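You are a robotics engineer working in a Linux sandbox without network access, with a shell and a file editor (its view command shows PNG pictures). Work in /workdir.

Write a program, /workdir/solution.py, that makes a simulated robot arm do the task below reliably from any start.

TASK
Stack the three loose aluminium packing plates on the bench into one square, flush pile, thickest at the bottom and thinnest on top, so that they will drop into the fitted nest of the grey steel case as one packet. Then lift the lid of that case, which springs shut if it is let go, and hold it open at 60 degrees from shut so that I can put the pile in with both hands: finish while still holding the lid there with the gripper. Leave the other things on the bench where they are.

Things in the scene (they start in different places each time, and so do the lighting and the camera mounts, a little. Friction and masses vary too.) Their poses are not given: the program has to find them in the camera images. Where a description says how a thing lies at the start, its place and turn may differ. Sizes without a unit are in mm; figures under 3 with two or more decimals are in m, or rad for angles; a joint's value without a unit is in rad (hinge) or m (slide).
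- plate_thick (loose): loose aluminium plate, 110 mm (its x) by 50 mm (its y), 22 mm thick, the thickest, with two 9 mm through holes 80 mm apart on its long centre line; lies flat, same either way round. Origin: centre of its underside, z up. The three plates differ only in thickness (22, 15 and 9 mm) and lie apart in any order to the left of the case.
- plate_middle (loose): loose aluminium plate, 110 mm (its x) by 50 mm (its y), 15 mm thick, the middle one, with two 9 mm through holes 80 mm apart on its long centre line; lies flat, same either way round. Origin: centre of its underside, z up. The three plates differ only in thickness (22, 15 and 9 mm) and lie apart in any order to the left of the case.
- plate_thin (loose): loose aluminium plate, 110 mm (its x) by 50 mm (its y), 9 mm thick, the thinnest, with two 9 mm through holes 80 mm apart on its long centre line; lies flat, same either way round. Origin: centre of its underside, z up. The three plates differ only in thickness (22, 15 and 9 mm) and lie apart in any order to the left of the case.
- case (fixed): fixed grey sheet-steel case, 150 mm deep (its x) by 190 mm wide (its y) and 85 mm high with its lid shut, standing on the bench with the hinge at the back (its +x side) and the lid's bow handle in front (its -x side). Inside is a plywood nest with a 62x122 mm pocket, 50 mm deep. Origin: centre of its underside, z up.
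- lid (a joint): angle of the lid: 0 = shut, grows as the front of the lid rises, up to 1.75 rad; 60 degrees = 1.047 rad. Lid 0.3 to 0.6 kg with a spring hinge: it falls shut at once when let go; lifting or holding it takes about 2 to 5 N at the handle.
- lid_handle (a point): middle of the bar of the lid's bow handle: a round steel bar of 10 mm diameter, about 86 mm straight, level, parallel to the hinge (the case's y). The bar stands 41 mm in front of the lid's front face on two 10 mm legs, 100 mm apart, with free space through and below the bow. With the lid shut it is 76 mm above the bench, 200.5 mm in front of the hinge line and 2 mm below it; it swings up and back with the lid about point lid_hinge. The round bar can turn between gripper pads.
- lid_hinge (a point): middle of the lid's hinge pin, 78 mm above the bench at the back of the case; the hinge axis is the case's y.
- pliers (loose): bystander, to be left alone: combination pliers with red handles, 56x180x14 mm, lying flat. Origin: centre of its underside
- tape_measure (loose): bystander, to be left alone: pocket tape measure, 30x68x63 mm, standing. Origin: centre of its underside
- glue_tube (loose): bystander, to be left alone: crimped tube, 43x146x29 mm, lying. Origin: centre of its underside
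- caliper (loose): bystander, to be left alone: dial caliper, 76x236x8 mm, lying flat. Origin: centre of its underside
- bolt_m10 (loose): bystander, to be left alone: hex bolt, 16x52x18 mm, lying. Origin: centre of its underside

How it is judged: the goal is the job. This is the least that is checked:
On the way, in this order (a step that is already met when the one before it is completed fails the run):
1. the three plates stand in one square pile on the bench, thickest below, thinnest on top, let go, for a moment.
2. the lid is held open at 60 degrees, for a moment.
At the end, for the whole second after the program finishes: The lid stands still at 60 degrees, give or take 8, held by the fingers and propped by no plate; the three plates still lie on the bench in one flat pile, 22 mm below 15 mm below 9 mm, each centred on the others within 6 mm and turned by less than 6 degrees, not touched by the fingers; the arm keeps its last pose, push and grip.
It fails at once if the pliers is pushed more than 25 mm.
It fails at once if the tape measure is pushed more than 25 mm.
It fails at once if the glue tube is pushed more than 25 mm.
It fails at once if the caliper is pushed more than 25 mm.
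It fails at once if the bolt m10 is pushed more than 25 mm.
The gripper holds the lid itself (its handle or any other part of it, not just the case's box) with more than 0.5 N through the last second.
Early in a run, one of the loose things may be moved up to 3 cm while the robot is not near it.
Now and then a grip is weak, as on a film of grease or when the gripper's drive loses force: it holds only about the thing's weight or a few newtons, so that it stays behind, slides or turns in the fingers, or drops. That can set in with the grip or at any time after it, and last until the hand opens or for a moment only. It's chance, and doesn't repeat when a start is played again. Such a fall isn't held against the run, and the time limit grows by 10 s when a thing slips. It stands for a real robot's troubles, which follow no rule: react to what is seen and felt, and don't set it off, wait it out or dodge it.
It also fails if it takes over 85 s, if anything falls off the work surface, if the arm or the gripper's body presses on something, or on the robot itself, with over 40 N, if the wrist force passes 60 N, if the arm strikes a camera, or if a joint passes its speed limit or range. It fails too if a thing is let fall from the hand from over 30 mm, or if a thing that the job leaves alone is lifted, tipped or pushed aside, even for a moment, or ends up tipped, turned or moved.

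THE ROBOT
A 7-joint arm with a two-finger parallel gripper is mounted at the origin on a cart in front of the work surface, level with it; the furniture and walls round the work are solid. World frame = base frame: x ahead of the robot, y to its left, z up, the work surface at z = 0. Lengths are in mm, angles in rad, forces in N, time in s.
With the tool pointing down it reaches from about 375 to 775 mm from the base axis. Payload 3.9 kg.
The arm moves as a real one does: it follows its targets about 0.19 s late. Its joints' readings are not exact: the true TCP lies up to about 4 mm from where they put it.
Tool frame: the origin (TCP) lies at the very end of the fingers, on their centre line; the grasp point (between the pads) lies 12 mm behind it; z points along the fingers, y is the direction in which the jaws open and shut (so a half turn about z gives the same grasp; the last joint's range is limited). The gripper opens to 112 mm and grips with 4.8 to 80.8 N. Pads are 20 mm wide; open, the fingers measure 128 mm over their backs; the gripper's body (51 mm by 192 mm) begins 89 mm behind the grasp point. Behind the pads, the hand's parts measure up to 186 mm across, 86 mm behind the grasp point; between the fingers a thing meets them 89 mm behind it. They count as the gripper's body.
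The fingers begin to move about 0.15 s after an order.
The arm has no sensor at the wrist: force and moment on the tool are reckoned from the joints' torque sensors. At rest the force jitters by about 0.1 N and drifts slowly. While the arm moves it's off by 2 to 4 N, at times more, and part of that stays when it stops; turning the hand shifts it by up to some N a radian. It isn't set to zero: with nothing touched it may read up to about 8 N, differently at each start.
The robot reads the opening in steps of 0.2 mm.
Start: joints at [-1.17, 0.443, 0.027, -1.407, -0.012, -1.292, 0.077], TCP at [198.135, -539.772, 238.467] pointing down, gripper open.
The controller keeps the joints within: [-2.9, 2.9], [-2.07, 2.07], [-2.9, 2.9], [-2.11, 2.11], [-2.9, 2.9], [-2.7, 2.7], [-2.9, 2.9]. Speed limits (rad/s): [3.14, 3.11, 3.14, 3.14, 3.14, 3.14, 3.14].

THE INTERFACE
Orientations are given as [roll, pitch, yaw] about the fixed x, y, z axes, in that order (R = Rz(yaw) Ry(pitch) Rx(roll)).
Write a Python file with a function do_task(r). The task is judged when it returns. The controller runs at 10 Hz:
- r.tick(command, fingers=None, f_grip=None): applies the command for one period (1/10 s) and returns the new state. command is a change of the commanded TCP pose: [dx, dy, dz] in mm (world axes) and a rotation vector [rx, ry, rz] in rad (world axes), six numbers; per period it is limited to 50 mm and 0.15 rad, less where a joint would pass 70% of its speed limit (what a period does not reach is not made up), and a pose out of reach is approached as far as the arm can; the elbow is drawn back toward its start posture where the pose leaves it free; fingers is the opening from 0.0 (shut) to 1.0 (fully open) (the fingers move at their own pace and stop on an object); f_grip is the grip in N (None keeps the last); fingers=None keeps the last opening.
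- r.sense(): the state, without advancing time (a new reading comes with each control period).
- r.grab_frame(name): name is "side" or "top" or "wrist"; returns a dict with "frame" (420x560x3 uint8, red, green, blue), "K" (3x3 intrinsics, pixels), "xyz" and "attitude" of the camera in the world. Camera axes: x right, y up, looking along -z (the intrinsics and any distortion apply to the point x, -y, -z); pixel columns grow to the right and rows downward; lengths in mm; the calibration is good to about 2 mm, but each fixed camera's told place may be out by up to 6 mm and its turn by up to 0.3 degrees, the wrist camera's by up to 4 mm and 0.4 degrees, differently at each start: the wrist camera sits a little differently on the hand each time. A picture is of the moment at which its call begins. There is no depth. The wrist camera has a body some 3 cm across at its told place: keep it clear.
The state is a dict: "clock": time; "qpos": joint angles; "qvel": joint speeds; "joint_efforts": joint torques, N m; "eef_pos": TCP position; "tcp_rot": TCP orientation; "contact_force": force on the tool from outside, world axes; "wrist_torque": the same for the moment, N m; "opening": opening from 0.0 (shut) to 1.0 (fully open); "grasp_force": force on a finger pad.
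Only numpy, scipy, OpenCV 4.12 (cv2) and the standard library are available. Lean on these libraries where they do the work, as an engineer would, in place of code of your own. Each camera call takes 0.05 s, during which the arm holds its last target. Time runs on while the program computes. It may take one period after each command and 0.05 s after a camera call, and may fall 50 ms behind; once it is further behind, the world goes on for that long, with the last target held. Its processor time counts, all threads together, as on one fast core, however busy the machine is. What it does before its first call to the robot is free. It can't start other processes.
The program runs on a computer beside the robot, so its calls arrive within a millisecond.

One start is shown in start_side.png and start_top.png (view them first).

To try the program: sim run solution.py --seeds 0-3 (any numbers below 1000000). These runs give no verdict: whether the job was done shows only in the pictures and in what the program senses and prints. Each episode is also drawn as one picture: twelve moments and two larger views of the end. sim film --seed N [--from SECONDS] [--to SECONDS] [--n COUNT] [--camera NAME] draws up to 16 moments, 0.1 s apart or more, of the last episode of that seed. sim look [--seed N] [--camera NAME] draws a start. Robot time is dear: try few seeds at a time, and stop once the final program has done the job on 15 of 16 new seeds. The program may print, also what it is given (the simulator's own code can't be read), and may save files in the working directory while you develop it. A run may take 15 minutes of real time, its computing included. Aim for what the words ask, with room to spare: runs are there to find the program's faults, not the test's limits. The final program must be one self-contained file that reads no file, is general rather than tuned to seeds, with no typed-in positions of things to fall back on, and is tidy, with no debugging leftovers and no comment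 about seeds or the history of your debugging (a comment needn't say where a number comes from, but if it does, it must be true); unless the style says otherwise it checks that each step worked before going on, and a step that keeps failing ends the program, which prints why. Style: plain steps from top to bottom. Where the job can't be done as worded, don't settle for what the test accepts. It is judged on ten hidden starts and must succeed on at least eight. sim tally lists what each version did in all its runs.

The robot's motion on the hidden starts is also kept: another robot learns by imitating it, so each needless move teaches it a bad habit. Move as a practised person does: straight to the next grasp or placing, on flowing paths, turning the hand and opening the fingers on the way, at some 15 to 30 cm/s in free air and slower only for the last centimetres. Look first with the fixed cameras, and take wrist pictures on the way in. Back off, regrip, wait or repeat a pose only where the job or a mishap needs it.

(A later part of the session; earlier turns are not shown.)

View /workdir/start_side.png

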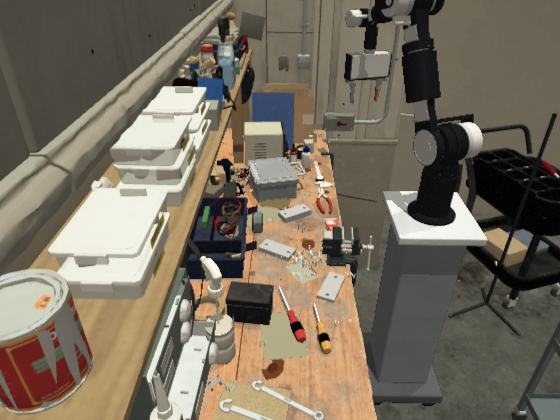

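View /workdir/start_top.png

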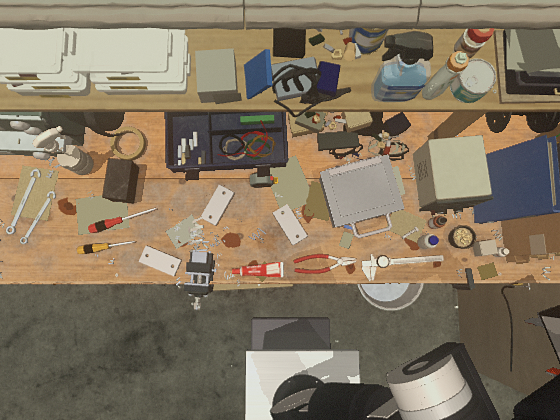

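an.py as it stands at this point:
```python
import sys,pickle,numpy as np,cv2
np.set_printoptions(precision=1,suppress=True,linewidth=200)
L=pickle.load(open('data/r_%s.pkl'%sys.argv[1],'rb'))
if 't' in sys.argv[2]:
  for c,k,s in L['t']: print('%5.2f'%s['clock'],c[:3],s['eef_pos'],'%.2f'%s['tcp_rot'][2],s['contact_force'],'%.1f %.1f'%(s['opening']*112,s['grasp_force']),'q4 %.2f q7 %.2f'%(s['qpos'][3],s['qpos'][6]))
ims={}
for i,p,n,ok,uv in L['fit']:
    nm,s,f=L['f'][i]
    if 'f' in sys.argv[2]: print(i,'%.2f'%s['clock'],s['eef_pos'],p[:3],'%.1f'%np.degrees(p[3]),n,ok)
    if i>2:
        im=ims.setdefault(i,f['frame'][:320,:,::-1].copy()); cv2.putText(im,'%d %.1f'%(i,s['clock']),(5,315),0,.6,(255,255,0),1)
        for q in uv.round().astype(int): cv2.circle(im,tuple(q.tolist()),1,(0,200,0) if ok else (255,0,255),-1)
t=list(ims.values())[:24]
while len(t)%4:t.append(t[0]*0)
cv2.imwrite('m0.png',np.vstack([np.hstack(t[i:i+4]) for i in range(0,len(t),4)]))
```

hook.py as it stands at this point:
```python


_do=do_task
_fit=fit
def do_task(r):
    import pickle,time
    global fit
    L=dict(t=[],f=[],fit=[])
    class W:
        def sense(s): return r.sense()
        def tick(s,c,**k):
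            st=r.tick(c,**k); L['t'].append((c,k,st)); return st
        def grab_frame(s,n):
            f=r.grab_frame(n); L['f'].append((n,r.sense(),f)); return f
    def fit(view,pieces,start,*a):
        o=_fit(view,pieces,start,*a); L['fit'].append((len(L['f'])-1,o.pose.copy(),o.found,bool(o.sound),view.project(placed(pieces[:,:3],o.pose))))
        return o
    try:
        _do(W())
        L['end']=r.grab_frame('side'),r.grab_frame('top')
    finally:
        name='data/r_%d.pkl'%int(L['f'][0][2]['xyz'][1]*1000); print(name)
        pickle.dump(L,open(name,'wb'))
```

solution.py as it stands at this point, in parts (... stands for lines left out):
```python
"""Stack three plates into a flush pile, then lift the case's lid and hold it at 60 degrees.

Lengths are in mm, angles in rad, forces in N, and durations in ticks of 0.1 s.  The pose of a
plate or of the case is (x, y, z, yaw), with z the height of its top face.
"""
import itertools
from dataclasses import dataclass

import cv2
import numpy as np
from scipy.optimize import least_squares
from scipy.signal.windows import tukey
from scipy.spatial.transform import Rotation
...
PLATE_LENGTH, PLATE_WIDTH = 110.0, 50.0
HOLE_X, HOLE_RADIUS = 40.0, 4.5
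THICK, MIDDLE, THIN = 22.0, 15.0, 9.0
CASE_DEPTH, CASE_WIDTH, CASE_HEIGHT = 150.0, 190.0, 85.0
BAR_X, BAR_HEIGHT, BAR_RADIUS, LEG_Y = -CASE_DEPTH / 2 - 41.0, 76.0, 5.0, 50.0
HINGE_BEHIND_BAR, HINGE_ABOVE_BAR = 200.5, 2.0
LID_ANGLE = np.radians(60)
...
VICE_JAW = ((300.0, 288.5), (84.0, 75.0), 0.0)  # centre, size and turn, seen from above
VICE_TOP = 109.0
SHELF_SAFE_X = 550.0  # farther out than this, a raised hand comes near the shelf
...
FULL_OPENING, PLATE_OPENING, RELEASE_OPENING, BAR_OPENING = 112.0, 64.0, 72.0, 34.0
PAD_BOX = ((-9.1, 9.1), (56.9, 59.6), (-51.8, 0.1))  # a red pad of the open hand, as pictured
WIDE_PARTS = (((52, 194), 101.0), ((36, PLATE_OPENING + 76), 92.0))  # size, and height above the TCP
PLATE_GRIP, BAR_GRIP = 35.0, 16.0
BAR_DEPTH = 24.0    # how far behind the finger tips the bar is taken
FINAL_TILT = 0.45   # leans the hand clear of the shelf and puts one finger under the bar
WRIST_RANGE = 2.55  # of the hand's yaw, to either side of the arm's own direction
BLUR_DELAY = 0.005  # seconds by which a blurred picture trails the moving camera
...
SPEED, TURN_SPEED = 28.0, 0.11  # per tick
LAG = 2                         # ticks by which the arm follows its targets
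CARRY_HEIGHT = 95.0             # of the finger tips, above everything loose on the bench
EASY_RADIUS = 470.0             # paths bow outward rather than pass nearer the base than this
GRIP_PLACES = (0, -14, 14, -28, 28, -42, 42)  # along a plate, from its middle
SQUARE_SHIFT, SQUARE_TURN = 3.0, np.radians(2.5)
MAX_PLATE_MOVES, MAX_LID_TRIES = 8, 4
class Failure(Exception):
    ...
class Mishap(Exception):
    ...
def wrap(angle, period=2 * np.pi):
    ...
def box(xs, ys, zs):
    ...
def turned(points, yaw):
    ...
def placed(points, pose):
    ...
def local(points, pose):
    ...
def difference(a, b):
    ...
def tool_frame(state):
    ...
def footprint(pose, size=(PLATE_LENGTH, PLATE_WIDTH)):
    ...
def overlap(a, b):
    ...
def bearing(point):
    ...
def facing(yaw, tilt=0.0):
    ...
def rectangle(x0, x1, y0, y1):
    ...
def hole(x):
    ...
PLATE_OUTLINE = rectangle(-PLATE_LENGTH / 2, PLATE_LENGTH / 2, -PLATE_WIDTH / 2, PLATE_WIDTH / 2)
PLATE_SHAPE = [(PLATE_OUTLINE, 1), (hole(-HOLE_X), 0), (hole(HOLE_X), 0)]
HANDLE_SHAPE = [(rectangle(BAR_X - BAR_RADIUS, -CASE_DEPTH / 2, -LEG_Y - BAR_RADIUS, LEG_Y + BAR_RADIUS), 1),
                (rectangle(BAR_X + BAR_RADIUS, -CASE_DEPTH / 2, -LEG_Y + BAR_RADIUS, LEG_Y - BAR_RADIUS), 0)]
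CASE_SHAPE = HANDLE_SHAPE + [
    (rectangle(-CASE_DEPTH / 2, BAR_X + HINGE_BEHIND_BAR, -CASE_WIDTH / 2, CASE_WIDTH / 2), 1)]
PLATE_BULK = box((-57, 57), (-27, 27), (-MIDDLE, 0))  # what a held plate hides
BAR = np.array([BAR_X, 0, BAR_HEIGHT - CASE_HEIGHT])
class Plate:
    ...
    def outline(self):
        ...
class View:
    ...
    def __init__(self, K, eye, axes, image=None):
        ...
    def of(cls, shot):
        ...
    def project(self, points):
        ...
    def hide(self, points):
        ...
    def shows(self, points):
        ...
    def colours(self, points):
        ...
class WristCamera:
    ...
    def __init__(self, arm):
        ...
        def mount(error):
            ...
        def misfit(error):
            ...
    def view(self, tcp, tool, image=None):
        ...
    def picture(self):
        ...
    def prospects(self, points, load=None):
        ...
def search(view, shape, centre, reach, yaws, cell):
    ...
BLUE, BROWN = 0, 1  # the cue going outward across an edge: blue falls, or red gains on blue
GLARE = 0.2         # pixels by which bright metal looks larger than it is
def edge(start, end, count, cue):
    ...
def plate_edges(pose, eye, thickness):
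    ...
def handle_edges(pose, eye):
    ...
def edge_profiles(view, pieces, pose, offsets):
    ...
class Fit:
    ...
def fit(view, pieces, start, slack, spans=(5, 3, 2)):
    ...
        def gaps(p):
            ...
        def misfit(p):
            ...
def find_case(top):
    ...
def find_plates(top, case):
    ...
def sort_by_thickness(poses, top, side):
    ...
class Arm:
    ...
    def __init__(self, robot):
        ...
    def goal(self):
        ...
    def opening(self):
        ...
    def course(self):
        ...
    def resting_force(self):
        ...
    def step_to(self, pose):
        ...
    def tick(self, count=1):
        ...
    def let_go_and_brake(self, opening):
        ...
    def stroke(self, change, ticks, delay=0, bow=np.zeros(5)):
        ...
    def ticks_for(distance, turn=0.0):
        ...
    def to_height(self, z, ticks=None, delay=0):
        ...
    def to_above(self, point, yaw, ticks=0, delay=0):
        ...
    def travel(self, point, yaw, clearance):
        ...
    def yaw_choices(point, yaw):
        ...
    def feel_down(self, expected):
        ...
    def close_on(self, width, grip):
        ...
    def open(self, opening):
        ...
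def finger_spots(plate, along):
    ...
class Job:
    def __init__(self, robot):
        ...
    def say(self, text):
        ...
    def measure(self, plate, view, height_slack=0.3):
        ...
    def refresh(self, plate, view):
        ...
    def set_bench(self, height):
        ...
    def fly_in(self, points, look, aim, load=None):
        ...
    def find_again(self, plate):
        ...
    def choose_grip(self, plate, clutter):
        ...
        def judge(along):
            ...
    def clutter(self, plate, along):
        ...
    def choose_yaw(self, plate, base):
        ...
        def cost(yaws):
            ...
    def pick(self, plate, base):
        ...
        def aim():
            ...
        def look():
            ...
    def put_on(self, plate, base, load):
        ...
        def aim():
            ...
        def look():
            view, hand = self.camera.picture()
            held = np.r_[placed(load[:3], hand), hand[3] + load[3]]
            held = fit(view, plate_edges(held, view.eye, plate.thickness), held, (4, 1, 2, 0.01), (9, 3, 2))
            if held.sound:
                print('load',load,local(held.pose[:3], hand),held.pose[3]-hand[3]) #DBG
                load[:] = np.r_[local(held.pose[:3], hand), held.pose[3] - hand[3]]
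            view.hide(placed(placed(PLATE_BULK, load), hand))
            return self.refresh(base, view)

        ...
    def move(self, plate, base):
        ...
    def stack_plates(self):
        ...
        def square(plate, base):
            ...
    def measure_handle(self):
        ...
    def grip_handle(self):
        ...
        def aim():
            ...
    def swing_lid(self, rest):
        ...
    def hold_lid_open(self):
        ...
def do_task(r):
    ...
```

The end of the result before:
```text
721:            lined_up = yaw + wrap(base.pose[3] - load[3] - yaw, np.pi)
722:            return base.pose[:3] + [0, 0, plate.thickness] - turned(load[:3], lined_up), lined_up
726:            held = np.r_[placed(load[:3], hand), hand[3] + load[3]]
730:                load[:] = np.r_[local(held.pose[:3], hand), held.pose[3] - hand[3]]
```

```bash
cd /workdir; python3 - <<'E'
exec(open('ed.py').read())
rep('''                load[:] = np.r_[local(held.pose[:3], hand), held.pose[3] - hand[3]]
''','''                x, y, z = local(held.pose[:3], hand)
                if abs(z - load[2]) < 3:  # a second opinion on the bench's height, not a slide
                    z = (z + load[2]) / 2
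                    self.set_bench(self.bench + z - load[2])
                load[:] = x, y, z, held.pose[3] - hand[3]
''')
rep("import itertools\n","import itertools\n")
save()
E
sed -i 's/^_do=do_task/_do=do_task; np.set_printoptions(precision=2,suppress=True)/' hook.py
wc -l solution.py; cat solution.py hook.py > dev.py; sim run dev.py --seeds 8,11,21,20
```

```text
875 solution.py
seed 8: ran (22.61 s, 0.16 s of it while the program computed)
  peaks (forces smoothed over 0.04 s; joint_speed as a share of its limit): {'wrist_N': 23.33, 'joint_speed': 0.4}
  printed:
    grip (-14, np.float64(7.0)) bench 0.6171992581982408
    place True [ 0.56 -1.37 -0.13] 16.589089516829578
      8.6 s: middle plate lies 1.4 mm and 0.2 degrees off the thick one
    grip (0, 6.5) bench 0.6171992581982408
    place True [ 0.16 -0.32  0.2 ] 13.201108751082652
     14.8 s: thin plate lies 0.5 mm and 0.2 degrees off the middle one
     21.2 s: the pile is made and the lid is held open
    data/r_98505.pkl
seed 11: ran (22.98 s, 0.33 s of it while the program computed)
  peaks (forces smoothed over 0.04 s; joint_speed as a share of its limit): {'wrist_N': 28.72, 'joint_speed': 0.23}
  printed:
    grip (0, 10.0) bench 4.0
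    load [0.86 0.   9.53 0.  ] [ 0.67 -0.45  7.63] -0.0032593479340981
    place True [-0.12 -0.59  0.02] 20.6182061186485
      8.4 s: middle plate lies 0.4 mm and 0.5 degrees off the thick one
    grip (0, 6.5) bench 3.0486998982342914
    load [-0.1   0.    5.59  0.  ] [-0.37 -0.54  3.95] 0.001610912933184605
    place True [ 0.16 -0.41 -0.22] 22.027694874085608
     14.7 s: thin plate lies 0.5 mm and 0.0 degrees off the middle one
     21.6 s: the pile is made and the lid is held open
    data/r_90574.pkl
seed 21: ran (23.39 s, 0.19 s of it while the program computed)
  peaks (forces smoothed over 0.04 s; joint_speed as a share of its limit): {'wrist_N': 19.08, 'joint_speed': 0.33}
  printed:
    grip (0, np.float64(7.0)) bench 3.2948839277055804
    load [0.75 0.   6.75 0.  ] [ 1.57 -0.08  3.75] 0.0029986810053992397
    place True [ 0.22 -0.32 -2.75] 8.239849534848489
      9.5 s: middle plate lies 2.2 mm and 0.1 degrees off the thick one
    grip (0, 6.5) bench 3.2948839277055804
    load [-0.09  0.    5.42  0.  ] [-0.25 -0.4   3.97] -0.00021171013640342018
    place True [ 0.06  0.2  -0.17] 10.740757675979268
     15.3 s: thin plate lies 0.8 mm and 0.0 degrees off the middle one
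     22.0 s: the pile is made and the lid is held open
    data/r_81279.pkl
seed 20: ran (24.33 s, 0.18 s of it while the program computed)
  peaks (forces smoothed over 0.04 s; joint_speed as a share of its limit): {'wrist_N': 28.65, 'joint_speed': 0.32}
  printed:
    grip (0, 10.0) bench 2.9769690205266137
    load [1.32 0.   9.77 0.  ] [ 4.6  -0.55  8.9 ] 0.0008756013869992696
    place True [ 0.15 -0.68  0.76] 13.247166990428694
      8.9 s: middle plate lies 0.5 mm and 0.1 degrees off the thick one
    grip (0, 6.5) bench 2.5449736960252896
    load [-0.04  0.    5.75  0.  ] [ 0.09 -0.71  4.62] 0.004742856800843187
    place True [ 0.36 -0.27  1.53] 8.917805244896087
     15.7 s: thin plate lies 0.4 mm and 0.2 degrees off the middle one
     22.9 s: the pile is made and the lid is held open
    data/r_98697.pkl
seed 8 drawn, picture: /workdir/pics/film_48_8.png
seed 11 drawn, picture: /workdir/pics/film_48_11.png
seed 20 drawn, picture: /workdir/pics/film_48_20.png
seed 21 drawn, picture: /workdir/pics/film_48_21.png
4 run
```

```bash
cd /workdir; python3 an.py 98697 f; cp m0.png m1.png; python3 an.py 81279 f
cat solution.py > ex.py; cat >> ex.py <<'E'
_close=Arm.close_on
def close_on(self,w,g):
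    self.tick(3); z=self.pose[2]; f0=self.resting_force()[2]; zz=self.state['eef_pos'][2]
    while self.state['contact_force'][2]-f0<5 and self.pose[2]>-6: self.step_to(self.pose-[0,0,.8,0,0])
    print('touch at',self.state['eef_pos'][2],'from',zz)
    self.step_to(np.r_[self.pose[:2],z,self.pose[3:]]); self.tick(3); _close(self,w,g)
Arm.close_on=close_on
def do_task(r):
    j=Job(r); t,m,n=j.plates
    load=j.pick(m,t); zg=j.arm.state['eef_pos'][2]; j.arm.to_height(70); j.arm.tick(8)
    v,hand=j.camera.picture(); held=np.r_[placed(load[:3],hand),hand[3]]
    o=fit(v,plate_edges(held,v.eye,15),held,(4,1,2,.01),(9,3,2)); print('inhand bench',o.pose[2]-hand[2]+zg-15,o.found)
E
sim run ex.py --seeds 11,21,0,3 | grep -v drawn
```

View /workdir/m1.png

View /workdir/m0.png

```text
2 0.15 [ 198.1 -539.4  237.8] [ 580.8 -182.    85. ] -8.5 48 True
2 0.15 [ 198.1 -539.4  237.8] [527.4 163.2  15. ] 40.4 72 True
2 0.15 [ 198.1 -539.4  237.8] [493.1 379.   15. ] 107.4 72 True
2 0.15 [ 198.1 -539.4  237.8] [390.6 359.2  15. ] 76.8 59 True
3 3.78 [448.1 172.4 210.7] [389.6 361.3  15.6] 77.7 8 False
3 3.78 [448.1 172.4 210.7] [372.8 357.3  17.1] 77.0 35 True
4 4.43 [388.4 333.7 111.1] [374.5 357.8  18. ] 77.4 56 True
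4 4.43 [388.4 333.7 111.1] [374.5 357.8  18. ] 77.4 56 True
5 6.18 [372.8 356.3  16.8] [374.9 361.4  20.5] 77.5 25 True
5 6.18 [372.8 356.3  16.8] [491.9 378.   24.5] 107.8 5 False
5 6.18 [372.8 356.3  16.8] [494.2 387.8  23.7] 107.7 40 True
6 8.93 [494.  382.1  55.5] [494.5 387.4  38.6] 107.8 40 True
6 8.93 [494.  382.1  55.5] [494.5 387.4  38.6] 107.8 40 True
6 8.93 [494.  382.1  55.5] [495.1 385.8  38.6] 107.8 27 False
6 8.93 [494.  382.1  55.5] [493.6 390.1  38.6] 107.8 27 False
7 10.38 [528.  186.3 101.5] [528.1 163.5  11.5] 40.4 0 False
7 10.38 [528.  186.3 101.5] [530.7 173.7  11.6] 41.1 44 True
8 10.63 [529.3 167.8  72.7] [530.8 173.1  11.7] 40.9 51 True
8 10.63 [529.3 167.8  72.7] [530.8 173.1  11.7] 40.9 51 True
9 13.78 [505.2 334.7  98.6] [507.5 324.6 103.4] 89.1 19 True
9 13.78 [505.2 334.7  98.6] [494.6 386.1  38.2] 107.7 31 True
9 13.78 [505.2 334.7  98.6] [494.6 386.1  38.2] 107.7 31 True
9 13.78 [505.2 334.7  98.6] [495.  385.2  38.2] 107.8 23 False
9 13.78 [505.2 334.7  98.6] [493.7 389.4  38.2] 107.8 21 False
10 15.73 [492.5 385.5  64.3] [494.3 387.1  47. ] 107.6 29 True
10 15.73 [492.5 385.5  64.3] [494.3 387.1  47. ] 107.6 29 True
10 15.73 [492.5 385.5  64.3] [494.9 385.2  47. ] 107.7 26 False
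10 15.73 [492.5 385.5  64.3] [493.  391.3  47. ] 107.7 24 False
11 18.08 [ 467.6 -139.   135. ] [ 584.7 -169.1   86.9] -7.2 24 True
12 18.43 [ 466.3 -163.7  124.5] [ 584.2 -170.3   86.8] -7.3 35 True
2 0.15 [ 198.1 -539.4  237.8] [ 539.9 -127.7   85. ] -9.7 50 True
2 0.15 [ 198.1 -539.4  237.8] [565.7 226.   15. ] 32.3 72 True
2 0.15 [ 198.1 -539.4  237.8] [567.  376.1  15. ] 34.1 72 True
2 0.15 [ 198.1 -539.4  237.8] [433.  257.5  15. ] 100.9 55 True
3 3.79 [449.6 179.3 144.6] [433.2 259.7  16.3] 99.2 10 False
3 3.79 [449.6 179.3 144.6] [428.  251.7  17.6] 101.9 52 True
4 4.14 [434.7 249.4  94.4] [428.4 253.3  18.3] 102.0 52 True
4 4.14 [434.7 249.4  94.4] [428.4 253.3  18.3] 102.0 52 True
5 6.79 [487.6 304.9  99.1] [481.5 300.6 102.8] 76.8 18 True
5 6.79 [487.6 304.9  99.1] [564.7 376.3  25.2] 35.3 32 False
5 6.79 [487.6 304.9  99.1] [557.5 371.1  25.2] 35.4 44 True
6 9.54 [554.  368.3  58.6] [559.5 370.6  40.5] 35.4 37 True
6 9.54 [554.  368.3  58.6] [559.6 370.6  40.5] 35.3 38 True
6 9.54 [554.  368.3  58.6] [559.4 370.5  40.4] 35.4 33 True
6 9.54 [554.  368.3  58.6] [562.1 372.4  40.5] 35.0 37 True
7 10.39 [565.8 250.5  96.1] [564.7 226.   12.3] 32.5 3 False
7 10.39 [565.8 250.5  96.1] [583.  223.   12.3] 33.2 44 True
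8 10.64 [569.  229.6  74.6] [582.9 222.1  12.2] 33.1 46 True
8 10.64 [569.  229.6  74.6] [582.8 222.1  12.2] 33.1 46 True
9 13.09 [576.8 272.8  97. ] [578.4 257.7  97.3] 33.3 26 True
9 13.09 [576.8 272.8  97. ] [558.6 368.9  39.3] 35.4 54 True
9 13.09 [576.8 272.8  97. ] [558.6 368.9  39.3] 35.4 53 True
9 13.09 [576.8 272.8  97. ] [555.  366.1  39.7] 35.4 26 False
9 13.09 [576.8 272.8  97. ] [558.6 368.9  39.3] 35.4 54 True
10 15.34 [557.8 368.5  64.7] [560.3 370.8  48.7] 35.2 39 True
10 15.34 [557.8 368.5  64.7] [560.4 370.8  48.7] 35.2 39 True
10 15.34 [557.8 368.5  64.7] [559.6 370.3  48.7] 35.3 30 True
10 15.34 [557.8 368.5  64.7] [564.1 373.5  48.7] 35.1 32 True
11 17.49 [435.3 -81.7 133.2] [ 538.6 -128.8   87.5] -9.8 18 True
seed 11: ran (8.73 s, 0.13 s of it while the program computed)
  peaks (forces smoothed over 0.04 s; joint_speed as a share of its limit): {'wrist_N': 15.43, 'joint_speed': 0.18}
  printed:
    grip (0, 10.0) bench 4.0
    touch at 1.2456870210410202 from 9.538037674397321
    inhand bench 2.6927228649297916 26
seed 21: ran (9.93 s, 0.13 s of it while the program computed)
  peaks (forces smoothed over 0.04 s; joint_speed as a share of its limit): {'wrist_N': 17.17, 'joint_speed': 0.18}
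  printed:
    grip (0, np.float64(7.0)) bench 3.2746085413853763
    touch at 1.2223029671106482 from 11.159058455012689
    inhand bench 2.6226909809342196 12
seed 0: ran (8.65 s, 0.15 s of it while the program computed)
  peaks (forces smoothed over 0.04 s; joint_speed as a share of its limit): {'wrist_N': 14.89, 'joint_speed': 0.18}
  printed:
    grip (0, 10.0) bench 3.369293225863075
    touch at 1.1537971796372875 from 8.337666150905328
    inhand bench 2.389517496542112 28
seed 3: stopped at 4.28 s: the program stopped with an error, or used up its computing time (4.28 s, 0.12 s of it while the program computed)
  peaks (forces smoothed over 0.04 s; joint_speed as a share of its limit): {'wrist_N': 55.29, 'joint_speed': 0.15}
  printed:
    Traceback (most recent call last):
      File "/workdir/ex.py", line 885, in do_task
        load=j.pick(m,t); zg=j.arm.state['eef_pos'][2]; j.arm.to_height(70); j.arm.tick(8)
      File "/workdir/ex.py", line 710, in pick
        raise Mishap("a finger met something beside it")
    program.Mishap: a finger met something beside it
    grip (0, 10.0) bench 3.3475190827017727
4 run
```

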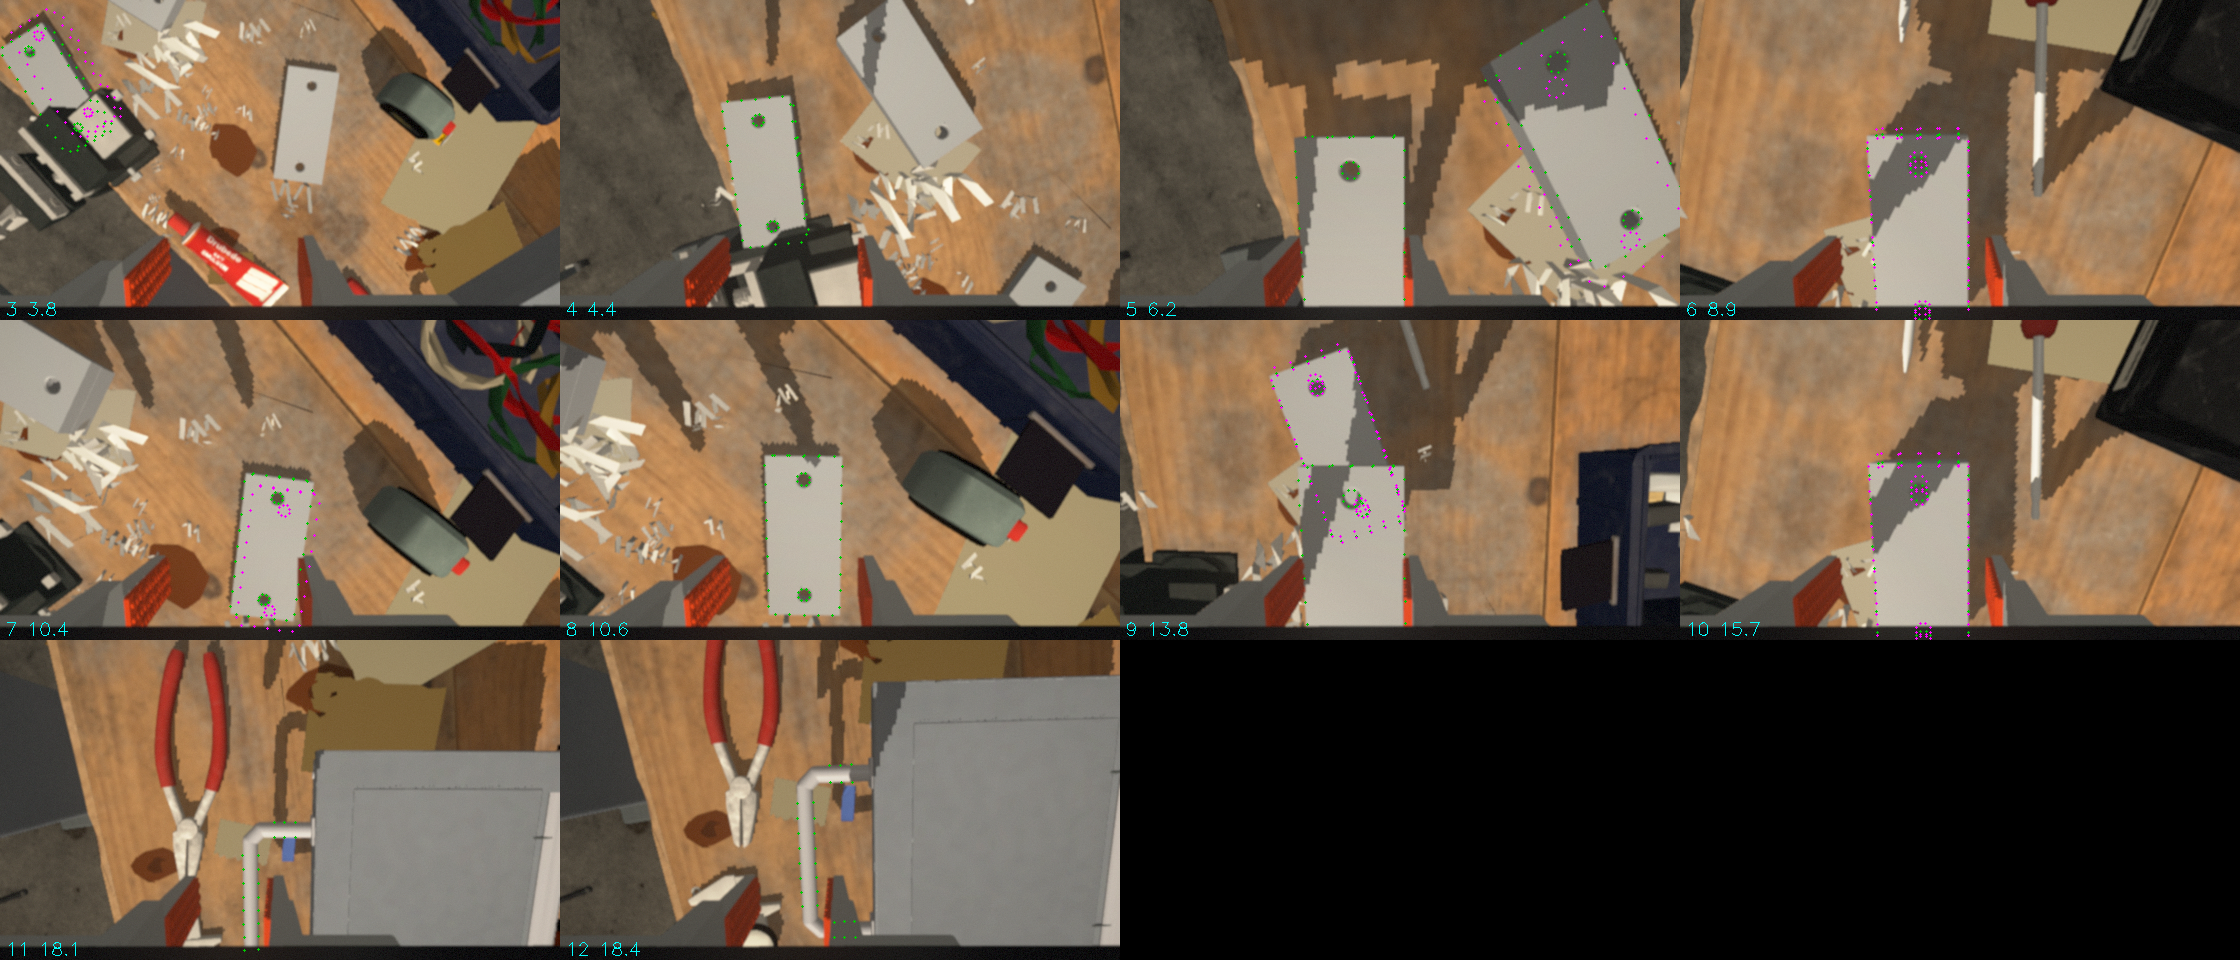

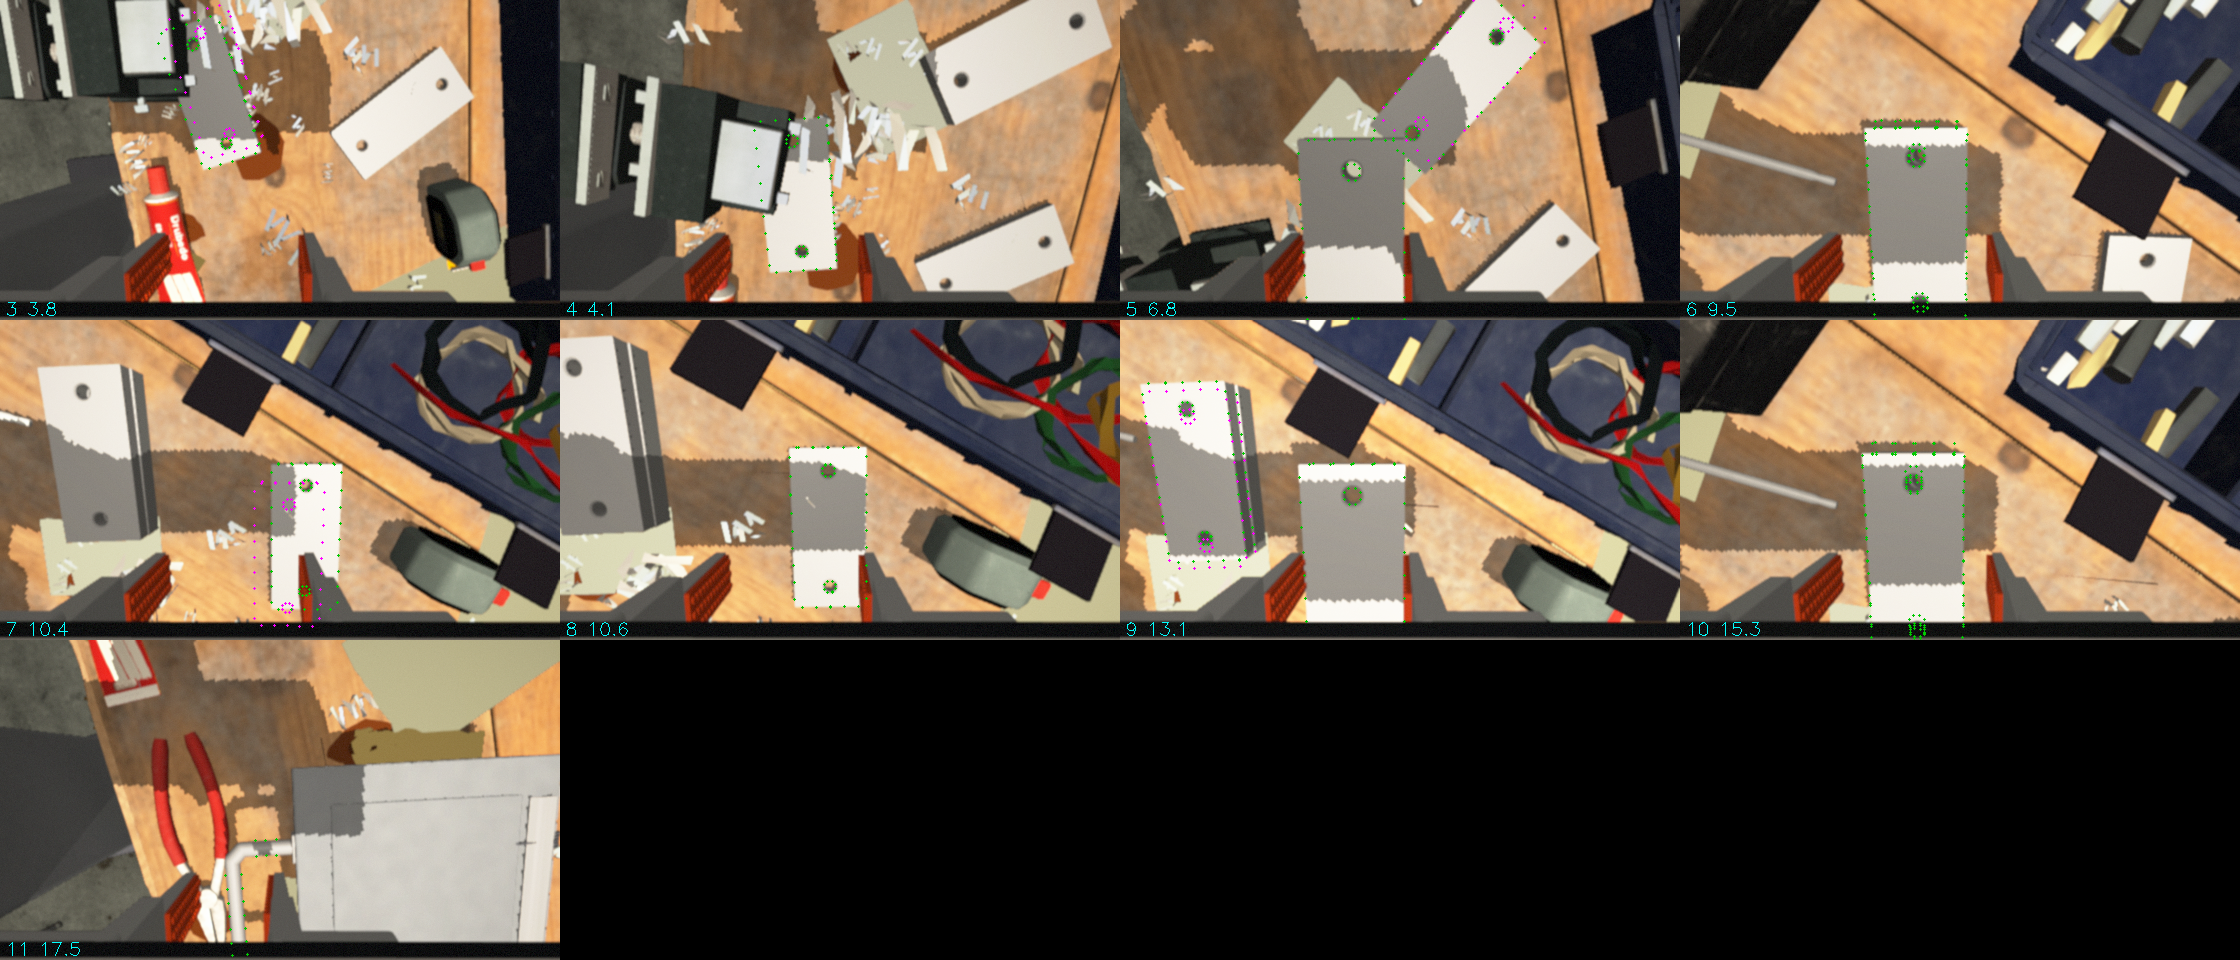

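```bash
cd /workdir; sim film --seed 3 --from 3.2 --to 4.3 --n 9 --camera wrist; ls -t pics | head -3
```

```text
picture: /workdir/pics/part_2_3.png
part_2_3.png
film_52_21.png
film_52_11.png
```

View /workdir/pics/part_2_3.png

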